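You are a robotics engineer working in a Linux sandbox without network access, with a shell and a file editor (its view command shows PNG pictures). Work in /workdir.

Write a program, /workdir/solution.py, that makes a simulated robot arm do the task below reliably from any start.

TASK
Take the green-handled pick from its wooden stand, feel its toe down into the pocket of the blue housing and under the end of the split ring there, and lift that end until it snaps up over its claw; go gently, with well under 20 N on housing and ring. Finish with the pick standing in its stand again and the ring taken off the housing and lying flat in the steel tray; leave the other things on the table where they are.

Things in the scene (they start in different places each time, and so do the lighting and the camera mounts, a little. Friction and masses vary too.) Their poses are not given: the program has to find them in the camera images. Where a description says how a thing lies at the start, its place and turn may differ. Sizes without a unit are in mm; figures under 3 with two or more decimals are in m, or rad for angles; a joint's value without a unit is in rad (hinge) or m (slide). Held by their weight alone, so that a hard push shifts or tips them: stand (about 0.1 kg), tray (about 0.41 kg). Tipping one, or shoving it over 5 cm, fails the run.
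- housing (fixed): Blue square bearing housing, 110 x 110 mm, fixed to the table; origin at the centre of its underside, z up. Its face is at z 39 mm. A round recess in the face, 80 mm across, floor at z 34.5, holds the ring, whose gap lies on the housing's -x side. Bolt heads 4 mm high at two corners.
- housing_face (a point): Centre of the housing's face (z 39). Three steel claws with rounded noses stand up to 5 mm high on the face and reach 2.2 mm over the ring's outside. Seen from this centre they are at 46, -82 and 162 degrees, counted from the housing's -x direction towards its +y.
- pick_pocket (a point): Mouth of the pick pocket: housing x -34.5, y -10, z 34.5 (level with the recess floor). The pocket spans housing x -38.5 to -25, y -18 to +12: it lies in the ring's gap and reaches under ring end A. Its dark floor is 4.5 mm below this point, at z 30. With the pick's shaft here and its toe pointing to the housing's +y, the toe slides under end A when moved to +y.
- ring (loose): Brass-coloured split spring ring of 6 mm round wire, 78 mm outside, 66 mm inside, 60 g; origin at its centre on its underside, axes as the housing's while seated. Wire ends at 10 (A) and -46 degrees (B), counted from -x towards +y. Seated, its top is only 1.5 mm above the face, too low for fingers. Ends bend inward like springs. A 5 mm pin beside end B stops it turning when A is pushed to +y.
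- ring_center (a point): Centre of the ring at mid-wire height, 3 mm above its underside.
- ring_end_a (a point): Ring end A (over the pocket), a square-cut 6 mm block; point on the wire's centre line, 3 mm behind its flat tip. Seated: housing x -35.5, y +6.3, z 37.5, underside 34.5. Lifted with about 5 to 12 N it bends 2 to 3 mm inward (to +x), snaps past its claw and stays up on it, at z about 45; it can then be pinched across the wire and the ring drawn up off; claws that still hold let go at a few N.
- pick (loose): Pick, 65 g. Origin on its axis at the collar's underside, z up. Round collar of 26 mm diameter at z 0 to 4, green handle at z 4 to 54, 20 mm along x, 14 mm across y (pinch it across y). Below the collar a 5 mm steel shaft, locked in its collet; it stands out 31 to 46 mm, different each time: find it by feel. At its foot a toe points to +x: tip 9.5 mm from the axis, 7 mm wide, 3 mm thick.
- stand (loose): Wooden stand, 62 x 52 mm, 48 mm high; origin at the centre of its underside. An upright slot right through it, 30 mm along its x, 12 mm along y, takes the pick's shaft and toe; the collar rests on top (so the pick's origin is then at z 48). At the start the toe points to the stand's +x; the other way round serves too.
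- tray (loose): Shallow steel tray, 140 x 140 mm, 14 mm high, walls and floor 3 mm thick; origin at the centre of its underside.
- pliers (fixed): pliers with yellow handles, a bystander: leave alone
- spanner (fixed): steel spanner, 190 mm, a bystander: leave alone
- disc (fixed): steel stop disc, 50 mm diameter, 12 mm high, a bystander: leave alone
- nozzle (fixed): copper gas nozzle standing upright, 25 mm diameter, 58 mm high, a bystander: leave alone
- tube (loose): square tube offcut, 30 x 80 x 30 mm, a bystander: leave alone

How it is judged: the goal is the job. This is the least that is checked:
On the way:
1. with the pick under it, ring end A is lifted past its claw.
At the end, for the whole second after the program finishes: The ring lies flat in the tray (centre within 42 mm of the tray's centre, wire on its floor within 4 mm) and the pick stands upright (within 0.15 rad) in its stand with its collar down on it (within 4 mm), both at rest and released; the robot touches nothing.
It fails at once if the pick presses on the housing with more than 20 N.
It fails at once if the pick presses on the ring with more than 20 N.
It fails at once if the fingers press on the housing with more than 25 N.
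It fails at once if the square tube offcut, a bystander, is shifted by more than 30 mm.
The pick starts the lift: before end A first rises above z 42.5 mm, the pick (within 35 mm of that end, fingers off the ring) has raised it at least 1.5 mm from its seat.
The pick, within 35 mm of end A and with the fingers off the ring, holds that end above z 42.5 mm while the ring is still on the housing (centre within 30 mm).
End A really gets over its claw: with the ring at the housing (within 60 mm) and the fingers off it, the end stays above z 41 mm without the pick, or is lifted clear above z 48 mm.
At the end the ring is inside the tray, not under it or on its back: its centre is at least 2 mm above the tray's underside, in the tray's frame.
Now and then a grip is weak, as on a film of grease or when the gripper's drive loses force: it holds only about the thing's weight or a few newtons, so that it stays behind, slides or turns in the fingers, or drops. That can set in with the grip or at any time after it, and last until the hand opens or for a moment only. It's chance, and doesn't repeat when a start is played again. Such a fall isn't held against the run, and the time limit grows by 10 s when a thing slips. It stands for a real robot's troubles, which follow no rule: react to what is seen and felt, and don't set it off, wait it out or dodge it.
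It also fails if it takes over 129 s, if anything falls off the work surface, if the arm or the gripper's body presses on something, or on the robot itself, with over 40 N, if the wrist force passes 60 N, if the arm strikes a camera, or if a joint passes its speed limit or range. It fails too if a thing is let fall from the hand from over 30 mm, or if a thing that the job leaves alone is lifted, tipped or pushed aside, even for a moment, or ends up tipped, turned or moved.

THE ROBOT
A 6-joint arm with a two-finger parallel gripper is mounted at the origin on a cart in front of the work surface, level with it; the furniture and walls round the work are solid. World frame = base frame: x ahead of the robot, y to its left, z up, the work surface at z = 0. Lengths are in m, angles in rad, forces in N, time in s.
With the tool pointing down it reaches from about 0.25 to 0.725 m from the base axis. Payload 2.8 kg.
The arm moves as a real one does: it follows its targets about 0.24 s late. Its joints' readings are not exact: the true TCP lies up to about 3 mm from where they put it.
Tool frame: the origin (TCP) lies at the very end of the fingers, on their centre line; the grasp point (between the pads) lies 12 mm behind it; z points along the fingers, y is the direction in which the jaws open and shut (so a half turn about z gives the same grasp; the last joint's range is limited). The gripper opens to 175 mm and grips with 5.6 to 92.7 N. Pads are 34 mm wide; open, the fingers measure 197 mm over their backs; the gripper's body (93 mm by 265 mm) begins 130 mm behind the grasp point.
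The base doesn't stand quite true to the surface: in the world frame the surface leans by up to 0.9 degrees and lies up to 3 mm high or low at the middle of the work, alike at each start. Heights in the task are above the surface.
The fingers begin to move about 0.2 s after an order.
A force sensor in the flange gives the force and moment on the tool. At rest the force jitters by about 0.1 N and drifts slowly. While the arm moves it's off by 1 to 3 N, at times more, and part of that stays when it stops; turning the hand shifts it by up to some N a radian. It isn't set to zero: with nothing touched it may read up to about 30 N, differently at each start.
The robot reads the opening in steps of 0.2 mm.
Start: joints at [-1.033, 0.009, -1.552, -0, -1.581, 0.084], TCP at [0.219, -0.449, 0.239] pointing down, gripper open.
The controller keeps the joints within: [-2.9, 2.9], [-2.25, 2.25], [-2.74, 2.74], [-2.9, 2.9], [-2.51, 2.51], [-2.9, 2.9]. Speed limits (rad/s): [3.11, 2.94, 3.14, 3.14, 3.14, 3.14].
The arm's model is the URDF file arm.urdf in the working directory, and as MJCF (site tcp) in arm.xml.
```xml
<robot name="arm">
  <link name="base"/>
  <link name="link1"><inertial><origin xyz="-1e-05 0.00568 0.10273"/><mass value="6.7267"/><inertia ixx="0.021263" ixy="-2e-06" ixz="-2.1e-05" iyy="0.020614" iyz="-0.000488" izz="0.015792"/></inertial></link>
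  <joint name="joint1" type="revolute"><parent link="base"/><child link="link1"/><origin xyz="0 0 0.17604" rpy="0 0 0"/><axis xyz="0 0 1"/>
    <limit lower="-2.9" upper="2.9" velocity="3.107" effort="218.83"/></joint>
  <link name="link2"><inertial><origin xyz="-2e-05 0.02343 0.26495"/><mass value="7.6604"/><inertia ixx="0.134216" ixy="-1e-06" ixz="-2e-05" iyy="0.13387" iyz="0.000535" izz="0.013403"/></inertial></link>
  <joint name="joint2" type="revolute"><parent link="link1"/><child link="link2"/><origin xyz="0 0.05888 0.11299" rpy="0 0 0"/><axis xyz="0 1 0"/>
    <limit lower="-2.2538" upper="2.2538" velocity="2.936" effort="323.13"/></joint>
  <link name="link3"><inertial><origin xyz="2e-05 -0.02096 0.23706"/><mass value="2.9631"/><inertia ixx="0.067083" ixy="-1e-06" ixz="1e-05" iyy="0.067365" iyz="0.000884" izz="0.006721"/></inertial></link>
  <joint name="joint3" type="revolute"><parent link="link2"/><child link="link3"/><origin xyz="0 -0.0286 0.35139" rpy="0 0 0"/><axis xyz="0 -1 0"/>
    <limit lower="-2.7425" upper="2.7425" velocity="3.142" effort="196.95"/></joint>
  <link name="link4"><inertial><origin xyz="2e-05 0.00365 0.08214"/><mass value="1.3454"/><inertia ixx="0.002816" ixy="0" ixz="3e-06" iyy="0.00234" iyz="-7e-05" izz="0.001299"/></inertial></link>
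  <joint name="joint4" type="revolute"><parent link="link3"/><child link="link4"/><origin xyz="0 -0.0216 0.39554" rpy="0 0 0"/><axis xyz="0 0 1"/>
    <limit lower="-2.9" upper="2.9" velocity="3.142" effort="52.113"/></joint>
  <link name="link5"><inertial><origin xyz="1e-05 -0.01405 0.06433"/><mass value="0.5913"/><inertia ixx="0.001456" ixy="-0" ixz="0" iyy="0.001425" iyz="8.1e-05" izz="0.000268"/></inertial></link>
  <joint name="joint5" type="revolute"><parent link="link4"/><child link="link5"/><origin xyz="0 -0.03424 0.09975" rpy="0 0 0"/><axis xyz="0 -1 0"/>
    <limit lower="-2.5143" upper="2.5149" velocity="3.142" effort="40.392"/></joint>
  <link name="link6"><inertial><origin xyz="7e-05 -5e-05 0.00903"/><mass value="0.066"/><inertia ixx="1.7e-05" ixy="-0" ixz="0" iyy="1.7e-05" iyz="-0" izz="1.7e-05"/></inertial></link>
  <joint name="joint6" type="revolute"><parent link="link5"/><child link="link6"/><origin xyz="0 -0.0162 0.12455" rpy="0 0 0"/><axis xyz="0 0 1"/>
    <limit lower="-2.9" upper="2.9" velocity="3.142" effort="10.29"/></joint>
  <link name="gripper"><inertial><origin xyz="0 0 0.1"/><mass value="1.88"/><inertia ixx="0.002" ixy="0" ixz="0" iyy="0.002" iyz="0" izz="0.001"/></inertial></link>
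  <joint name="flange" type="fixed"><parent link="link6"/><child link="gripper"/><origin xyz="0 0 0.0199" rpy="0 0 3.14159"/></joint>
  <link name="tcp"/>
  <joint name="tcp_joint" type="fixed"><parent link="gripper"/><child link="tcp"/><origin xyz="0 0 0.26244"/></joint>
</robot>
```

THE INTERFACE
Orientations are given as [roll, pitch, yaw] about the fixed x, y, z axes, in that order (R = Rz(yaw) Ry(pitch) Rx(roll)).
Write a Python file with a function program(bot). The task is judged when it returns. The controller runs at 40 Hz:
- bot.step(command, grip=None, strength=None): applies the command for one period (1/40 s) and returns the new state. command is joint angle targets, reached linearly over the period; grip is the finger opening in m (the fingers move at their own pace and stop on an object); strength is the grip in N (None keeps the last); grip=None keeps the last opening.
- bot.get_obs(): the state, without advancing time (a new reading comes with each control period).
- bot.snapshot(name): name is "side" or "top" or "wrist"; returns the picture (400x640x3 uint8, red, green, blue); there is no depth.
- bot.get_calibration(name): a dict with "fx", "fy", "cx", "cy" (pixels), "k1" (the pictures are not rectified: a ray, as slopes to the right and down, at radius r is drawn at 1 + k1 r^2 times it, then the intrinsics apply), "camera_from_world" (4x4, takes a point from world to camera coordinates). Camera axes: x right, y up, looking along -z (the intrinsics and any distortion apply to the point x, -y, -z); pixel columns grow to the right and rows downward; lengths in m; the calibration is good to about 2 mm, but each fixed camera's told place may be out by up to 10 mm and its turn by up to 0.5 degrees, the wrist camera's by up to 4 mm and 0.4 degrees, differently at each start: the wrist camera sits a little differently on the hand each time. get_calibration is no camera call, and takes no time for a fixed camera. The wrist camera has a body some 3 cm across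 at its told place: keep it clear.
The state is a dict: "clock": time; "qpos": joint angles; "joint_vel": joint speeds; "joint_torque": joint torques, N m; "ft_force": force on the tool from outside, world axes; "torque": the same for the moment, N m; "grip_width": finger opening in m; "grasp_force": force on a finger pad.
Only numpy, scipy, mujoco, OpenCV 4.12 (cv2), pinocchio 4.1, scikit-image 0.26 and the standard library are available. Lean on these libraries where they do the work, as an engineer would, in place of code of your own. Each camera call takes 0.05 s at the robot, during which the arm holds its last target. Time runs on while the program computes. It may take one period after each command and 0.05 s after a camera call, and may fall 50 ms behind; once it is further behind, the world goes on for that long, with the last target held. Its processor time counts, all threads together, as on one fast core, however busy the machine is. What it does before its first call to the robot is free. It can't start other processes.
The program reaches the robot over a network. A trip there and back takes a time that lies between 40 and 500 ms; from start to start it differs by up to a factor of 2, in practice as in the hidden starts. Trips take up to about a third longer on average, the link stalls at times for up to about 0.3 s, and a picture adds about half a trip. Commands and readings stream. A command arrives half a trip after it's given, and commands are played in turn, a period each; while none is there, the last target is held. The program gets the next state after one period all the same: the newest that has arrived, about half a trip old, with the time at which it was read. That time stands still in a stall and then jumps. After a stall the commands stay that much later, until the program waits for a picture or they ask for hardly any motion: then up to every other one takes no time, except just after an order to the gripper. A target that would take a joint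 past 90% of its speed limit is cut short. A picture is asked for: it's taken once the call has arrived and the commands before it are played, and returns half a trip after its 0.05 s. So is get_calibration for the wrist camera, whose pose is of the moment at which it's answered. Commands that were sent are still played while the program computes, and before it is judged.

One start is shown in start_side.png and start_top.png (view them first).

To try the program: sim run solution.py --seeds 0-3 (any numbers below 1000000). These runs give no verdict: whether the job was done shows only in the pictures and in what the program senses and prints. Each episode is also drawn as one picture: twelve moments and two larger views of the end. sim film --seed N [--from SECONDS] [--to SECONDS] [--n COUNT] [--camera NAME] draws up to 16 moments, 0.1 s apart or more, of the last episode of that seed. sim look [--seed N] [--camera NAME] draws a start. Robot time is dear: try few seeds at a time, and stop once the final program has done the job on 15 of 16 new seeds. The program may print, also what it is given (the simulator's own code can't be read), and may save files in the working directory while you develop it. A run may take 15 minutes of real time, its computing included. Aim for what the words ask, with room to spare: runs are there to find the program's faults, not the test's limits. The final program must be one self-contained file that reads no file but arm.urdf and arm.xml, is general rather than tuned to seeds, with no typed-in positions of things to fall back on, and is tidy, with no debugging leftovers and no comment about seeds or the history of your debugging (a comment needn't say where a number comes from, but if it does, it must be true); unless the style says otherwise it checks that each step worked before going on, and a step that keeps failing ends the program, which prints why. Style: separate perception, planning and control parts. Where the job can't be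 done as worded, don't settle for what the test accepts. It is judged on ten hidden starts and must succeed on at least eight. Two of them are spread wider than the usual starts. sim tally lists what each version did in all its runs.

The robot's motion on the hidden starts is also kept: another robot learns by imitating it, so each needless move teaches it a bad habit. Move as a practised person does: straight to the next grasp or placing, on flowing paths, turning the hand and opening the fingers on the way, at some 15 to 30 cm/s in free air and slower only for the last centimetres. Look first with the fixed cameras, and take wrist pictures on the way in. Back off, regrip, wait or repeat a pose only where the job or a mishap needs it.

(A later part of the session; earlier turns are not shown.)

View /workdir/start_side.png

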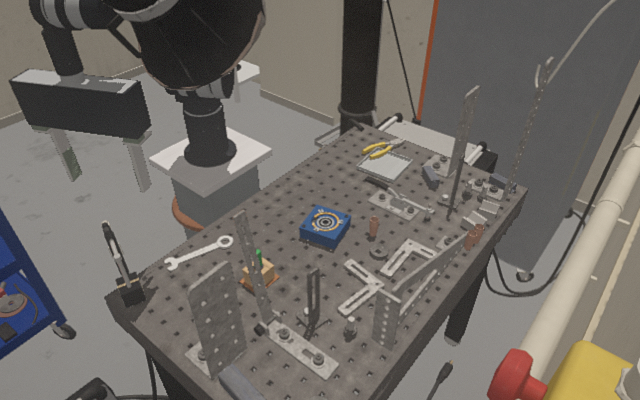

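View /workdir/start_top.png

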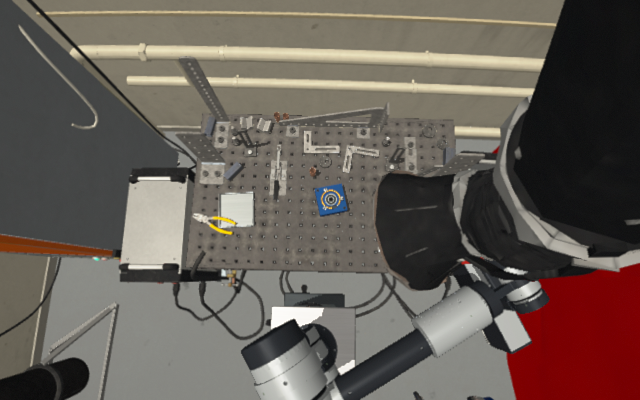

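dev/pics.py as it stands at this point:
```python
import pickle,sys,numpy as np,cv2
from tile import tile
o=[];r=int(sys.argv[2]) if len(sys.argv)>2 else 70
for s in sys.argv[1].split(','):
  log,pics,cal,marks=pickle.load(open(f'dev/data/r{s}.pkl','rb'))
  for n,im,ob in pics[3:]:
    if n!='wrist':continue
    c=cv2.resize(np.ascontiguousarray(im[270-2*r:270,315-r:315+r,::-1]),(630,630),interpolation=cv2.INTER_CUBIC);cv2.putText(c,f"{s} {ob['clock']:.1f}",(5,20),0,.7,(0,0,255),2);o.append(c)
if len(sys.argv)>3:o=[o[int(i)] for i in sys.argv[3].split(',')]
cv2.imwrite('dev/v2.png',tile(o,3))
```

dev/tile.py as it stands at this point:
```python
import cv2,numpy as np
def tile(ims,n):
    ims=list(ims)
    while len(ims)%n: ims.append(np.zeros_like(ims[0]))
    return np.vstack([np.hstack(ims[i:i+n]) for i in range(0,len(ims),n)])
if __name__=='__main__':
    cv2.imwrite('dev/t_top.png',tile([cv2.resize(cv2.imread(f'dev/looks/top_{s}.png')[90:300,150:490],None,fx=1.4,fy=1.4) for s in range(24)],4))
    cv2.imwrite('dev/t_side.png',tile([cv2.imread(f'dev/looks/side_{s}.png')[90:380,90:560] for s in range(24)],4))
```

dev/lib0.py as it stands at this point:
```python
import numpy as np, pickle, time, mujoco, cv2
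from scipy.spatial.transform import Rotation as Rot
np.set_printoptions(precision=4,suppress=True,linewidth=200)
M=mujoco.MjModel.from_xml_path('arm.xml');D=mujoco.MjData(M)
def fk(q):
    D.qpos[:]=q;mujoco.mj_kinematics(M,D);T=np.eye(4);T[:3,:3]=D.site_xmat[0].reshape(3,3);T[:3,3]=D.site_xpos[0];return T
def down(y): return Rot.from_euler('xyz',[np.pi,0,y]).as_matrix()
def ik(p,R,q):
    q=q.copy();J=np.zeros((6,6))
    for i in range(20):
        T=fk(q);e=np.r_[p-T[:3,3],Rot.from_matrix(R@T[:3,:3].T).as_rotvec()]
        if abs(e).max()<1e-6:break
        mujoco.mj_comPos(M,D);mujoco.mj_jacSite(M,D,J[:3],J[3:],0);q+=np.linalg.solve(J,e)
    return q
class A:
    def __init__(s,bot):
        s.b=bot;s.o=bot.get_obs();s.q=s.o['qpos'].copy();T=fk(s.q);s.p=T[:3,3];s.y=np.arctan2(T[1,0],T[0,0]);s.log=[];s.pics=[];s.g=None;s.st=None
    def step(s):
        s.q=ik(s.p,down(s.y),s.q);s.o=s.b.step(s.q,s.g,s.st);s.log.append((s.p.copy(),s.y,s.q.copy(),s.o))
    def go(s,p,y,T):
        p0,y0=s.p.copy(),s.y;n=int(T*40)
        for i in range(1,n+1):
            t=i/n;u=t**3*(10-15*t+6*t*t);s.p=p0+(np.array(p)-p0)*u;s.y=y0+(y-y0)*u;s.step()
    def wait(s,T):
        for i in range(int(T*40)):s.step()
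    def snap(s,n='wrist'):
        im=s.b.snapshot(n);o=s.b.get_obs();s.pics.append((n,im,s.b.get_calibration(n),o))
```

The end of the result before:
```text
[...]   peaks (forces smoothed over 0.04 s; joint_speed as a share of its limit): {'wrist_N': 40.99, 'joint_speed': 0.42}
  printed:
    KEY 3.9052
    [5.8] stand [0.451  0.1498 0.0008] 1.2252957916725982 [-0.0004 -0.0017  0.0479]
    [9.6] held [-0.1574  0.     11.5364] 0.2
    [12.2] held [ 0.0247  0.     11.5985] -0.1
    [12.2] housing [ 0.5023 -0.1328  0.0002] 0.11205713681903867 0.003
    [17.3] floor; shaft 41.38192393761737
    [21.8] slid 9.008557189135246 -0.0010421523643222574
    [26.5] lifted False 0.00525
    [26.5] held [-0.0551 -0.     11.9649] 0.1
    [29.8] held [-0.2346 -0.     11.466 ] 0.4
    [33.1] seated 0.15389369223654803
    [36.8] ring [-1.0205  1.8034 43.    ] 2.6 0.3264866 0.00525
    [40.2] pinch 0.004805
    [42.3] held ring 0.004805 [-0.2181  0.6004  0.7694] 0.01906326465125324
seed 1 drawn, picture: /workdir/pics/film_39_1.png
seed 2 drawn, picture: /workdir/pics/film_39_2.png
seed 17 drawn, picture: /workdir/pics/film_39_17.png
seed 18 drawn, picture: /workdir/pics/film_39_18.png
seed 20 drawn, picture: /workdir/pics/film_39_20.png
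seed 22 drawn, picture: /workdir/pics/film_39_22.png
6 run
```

```bash
cd /workdir; python dev/pics.py 2,17,20,22 90 0,1,2,3,4,11,12,20; python dev/plot.py 20 11 26; cp dev/v.png dev/v3.png;  python dev/plot.py 2 5 10
```

View /workdir/dev/v2.png

View /workdir/dev/v3.png

View /workdir/pics/film_39_22.png

```text
Traceback (most recent call last):
  File "/workdir/dev/pics.py", line 9, in <module>
    if len(sys.argv)>3:o=[o[int(i)] for i in sys.argv[3].split(',')]
                          ~^^^^^^^^
IndexError: list index out of range
```

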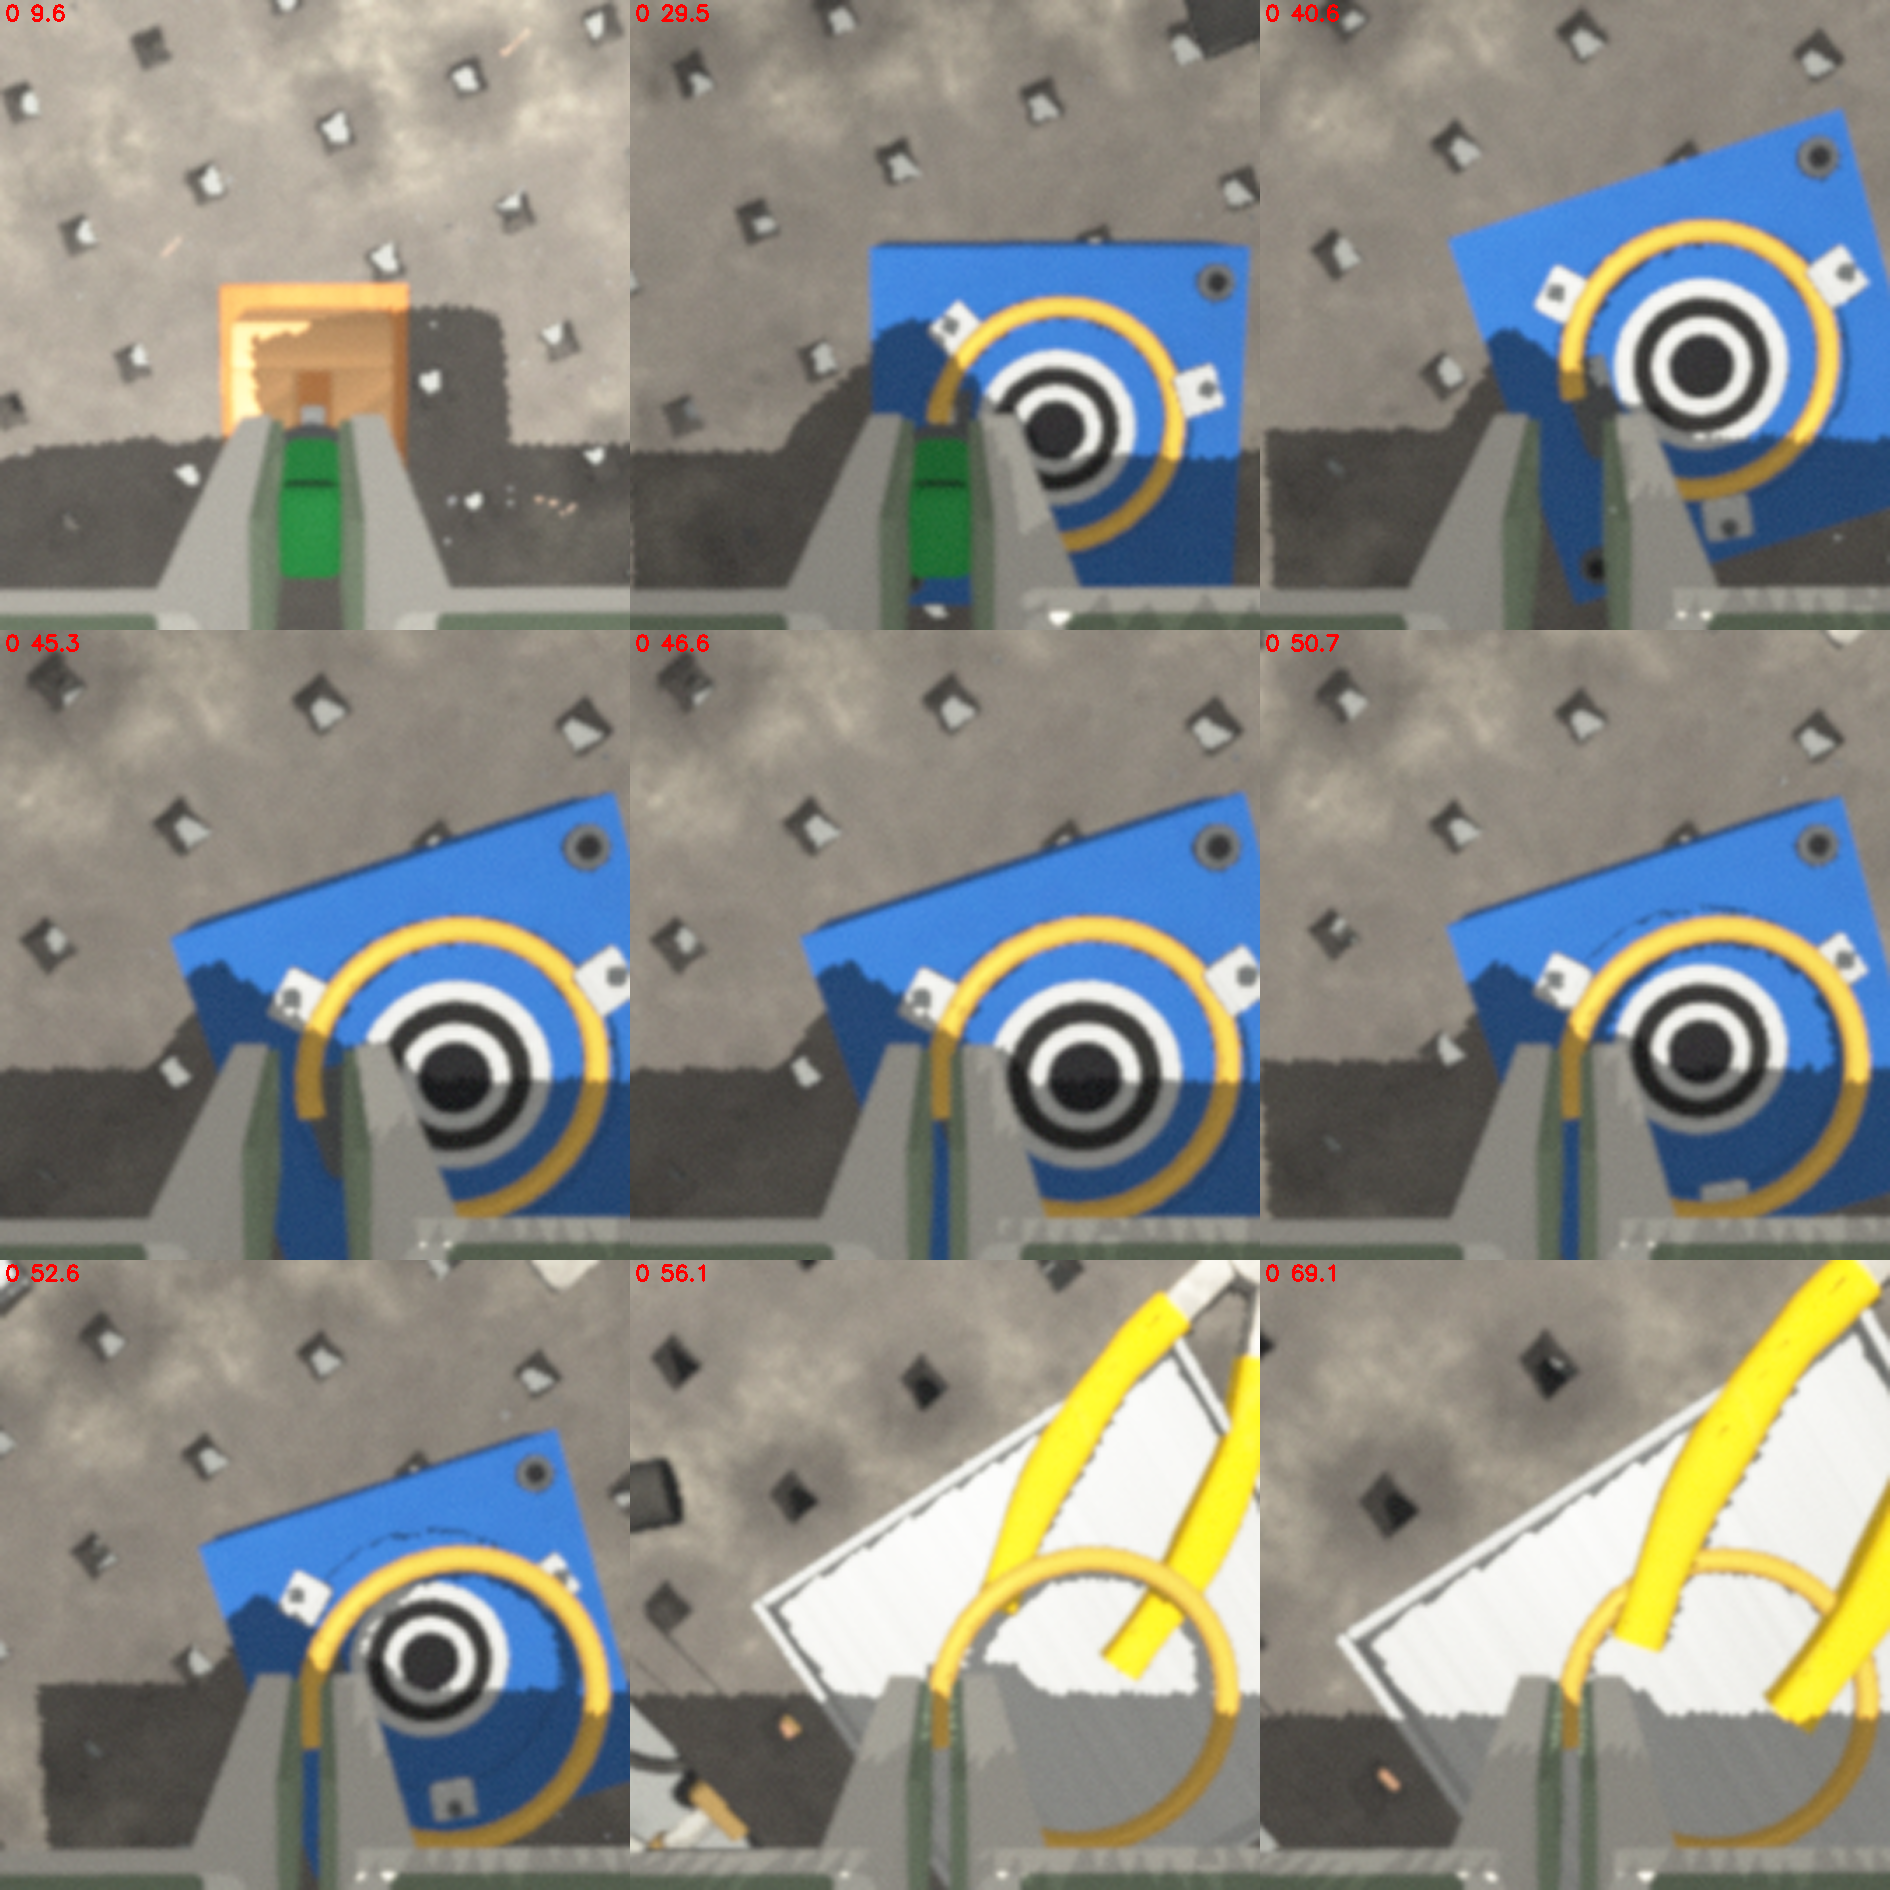

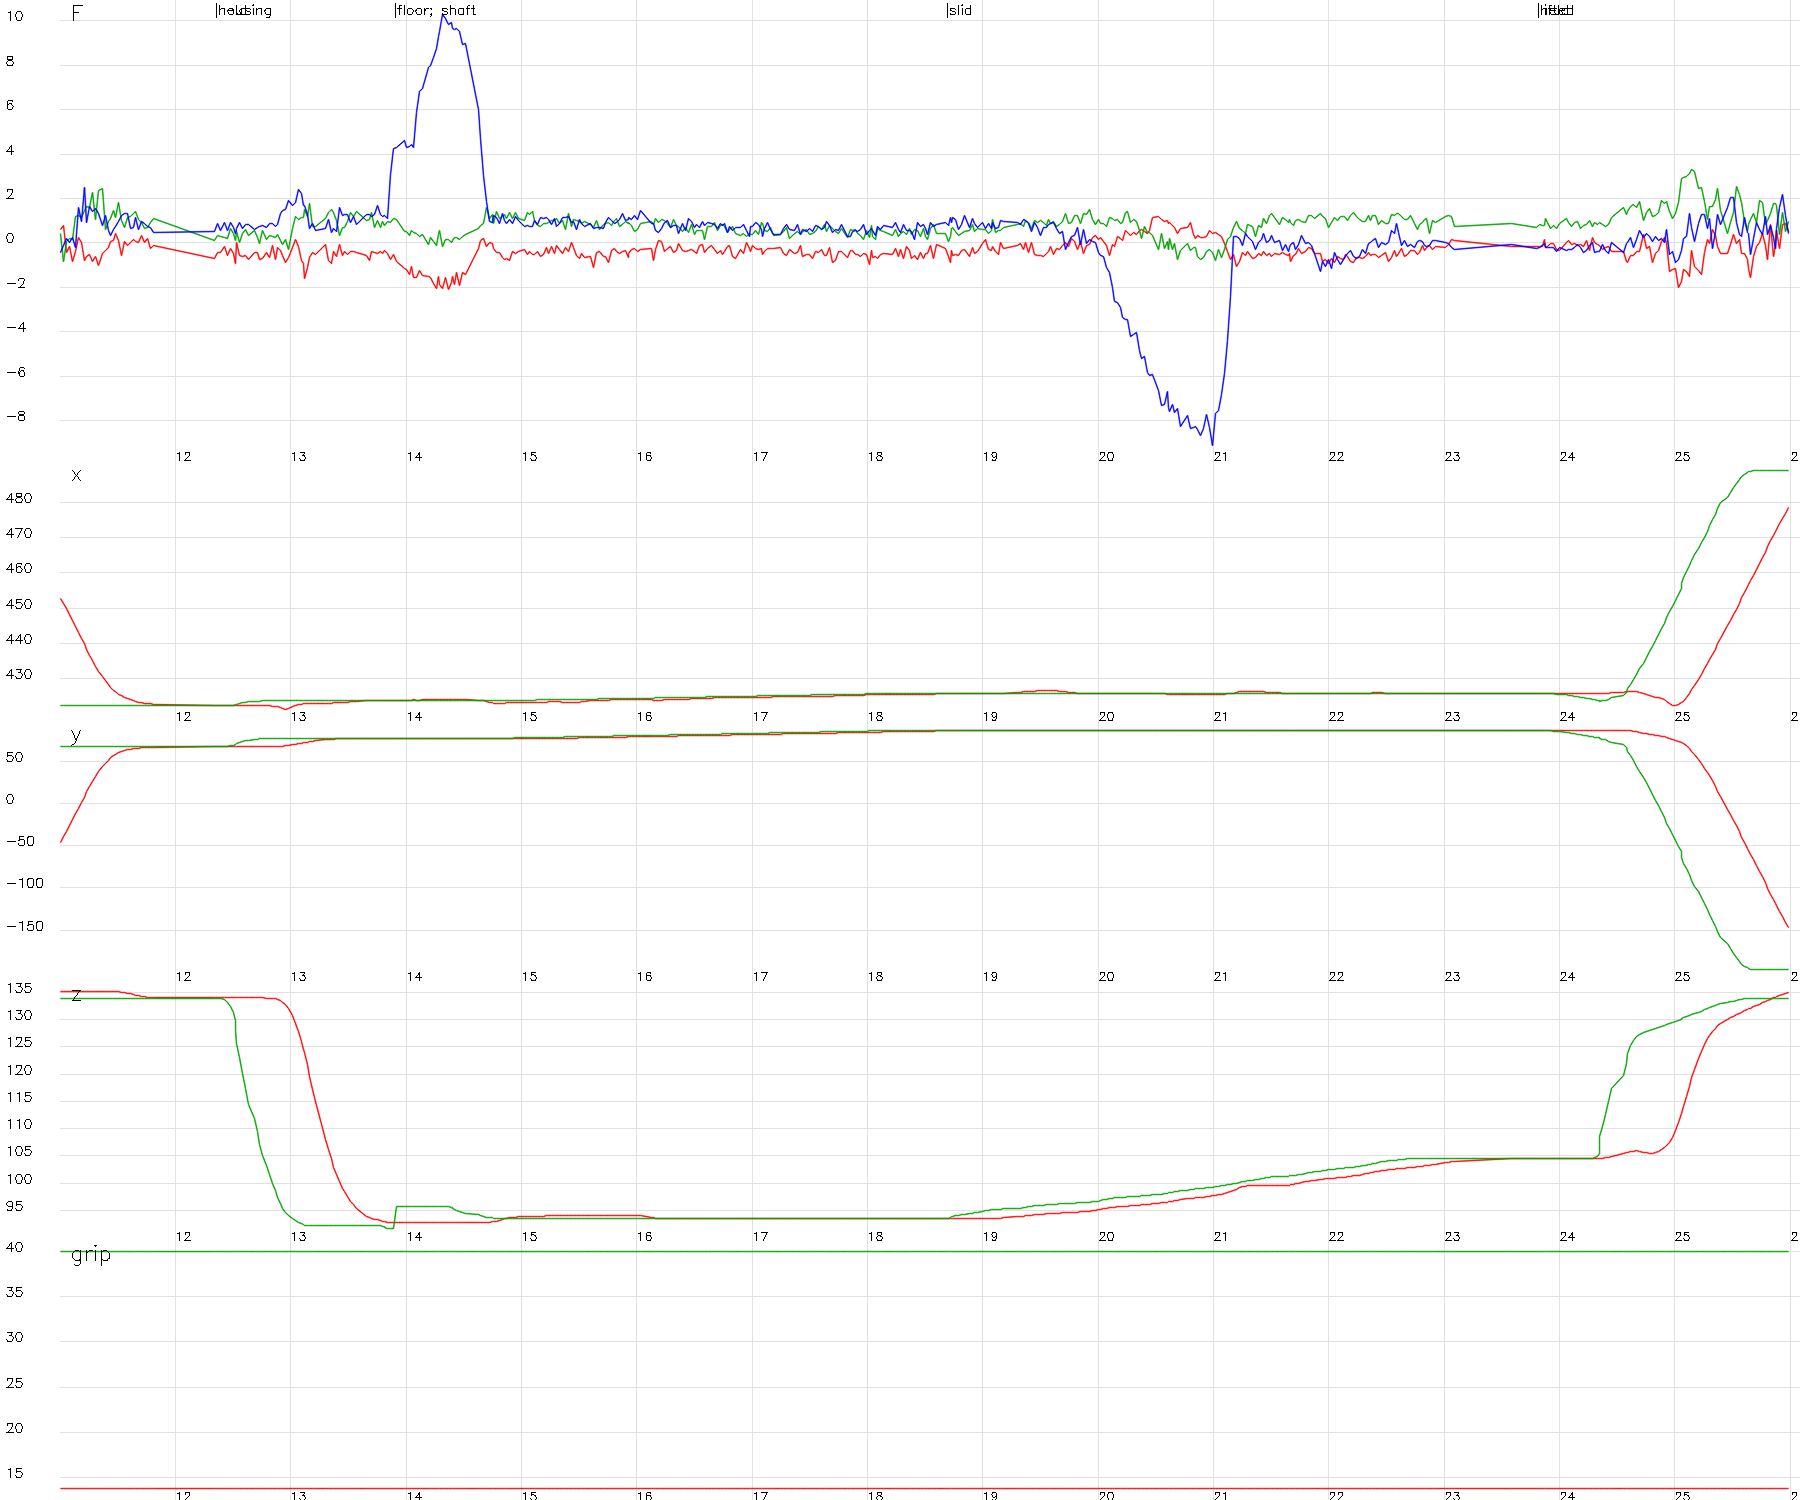

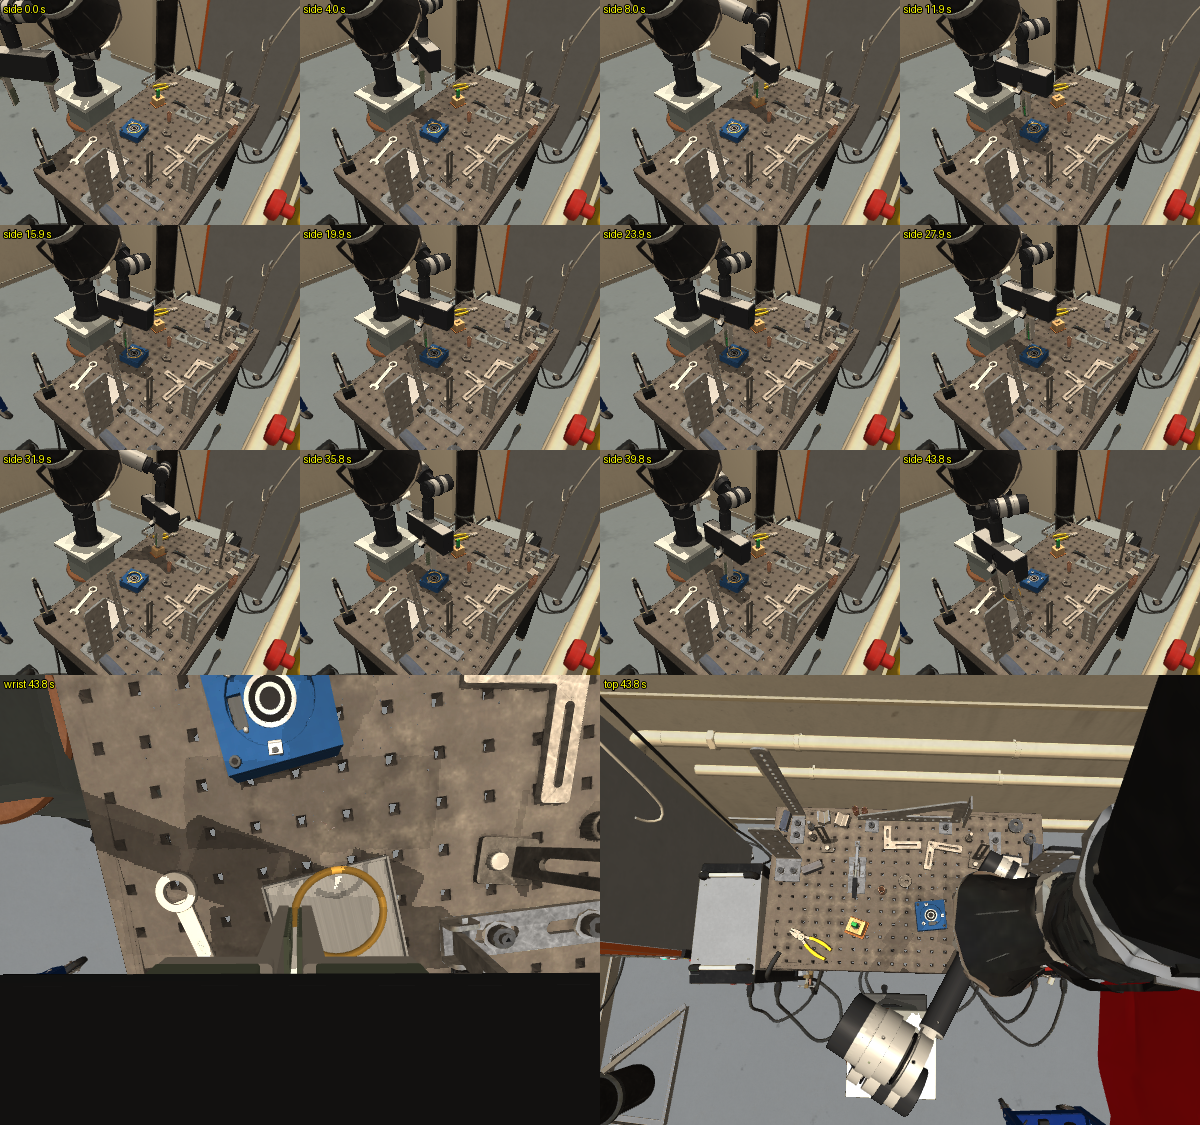

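```bash
cd /workdir; cat dev/lib0.py - > dev/p1.py <<'E'
def program(bot):
    a=A(bot);a.g=.175
    for p in ([.42,-.45,.26],[.45,-.25,.26],[.47,.0,.26],[.47,.22,.26],[.44,.42,.26]):
        a.go(p,0,1.8);a.wait(.7);a.snap()
    pickle.dump((a.log,a.pics),open('dev/data/p3.pkl','wb'))
E
sim run dev/p1.py --seeds 0; python dev/pics.py 2,17,20,22 90 0,1,2,3,10,11; python - <<'E'
import pickle,cv2,numpy as np,sys
sys.path.insert(0,'dev')
from tile import tile
from lib0 import fk
l,p=pickle.load(open('dev/data/p3.pkl','rb'))
cv2.imwrite('dev/v.png',tile([cv2.resize(x[1][:270,:,::-1],None,fx=1.5,fy=1.5,interpolation=cv2.INTER_CUBIC) for x in p],2))
for s in (18,22):
    log=pickle.load(open(f'dev/data/r{s}.pkl','rb'))[0]
    for x in log[-3:]:
        T=fk(x[3]['qpos']);print(s,x[3]['clock'],T[:3,3],np.degrees(np.arctan2(T[1,0],T[0,0])),x[3]['ft_force'],x[3]['torque'])
log=pickle.load(open(f'dev/data/r2.pkl','rb'))[0]
for x in log[::3]:
    if 6.5<x[3]['clock']<9: print(round(x[3]['clock'],2),fk(x[3]['qpos'])[2,3].round(4),x[3]['grip_width'],x[3]['grasp_force'])
E
```

View /workdir/dev/v.png

View /workdir/dev/v2.png

```text
seed 0: stopped at 1.24 s: the arm or the gripper's body pressed on something with over 40 N (arm forearm on extraction_arm c0) (1.24 s)
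  peaks (forces smoothed over 0.04 s; joint_speed as a share of its limit): {'wrist_N': 4.38, 'joint_speed': 0.26}
seed 0 drawn, picture: /workdir/pics/film_40_0.png
1 run
Traceback (most recent call last):
  File "<stdin>", line 5, in <module>
FileNotFoundError: [Errno 2] No such file or directory: 'dev/data/p3.pkl'
```

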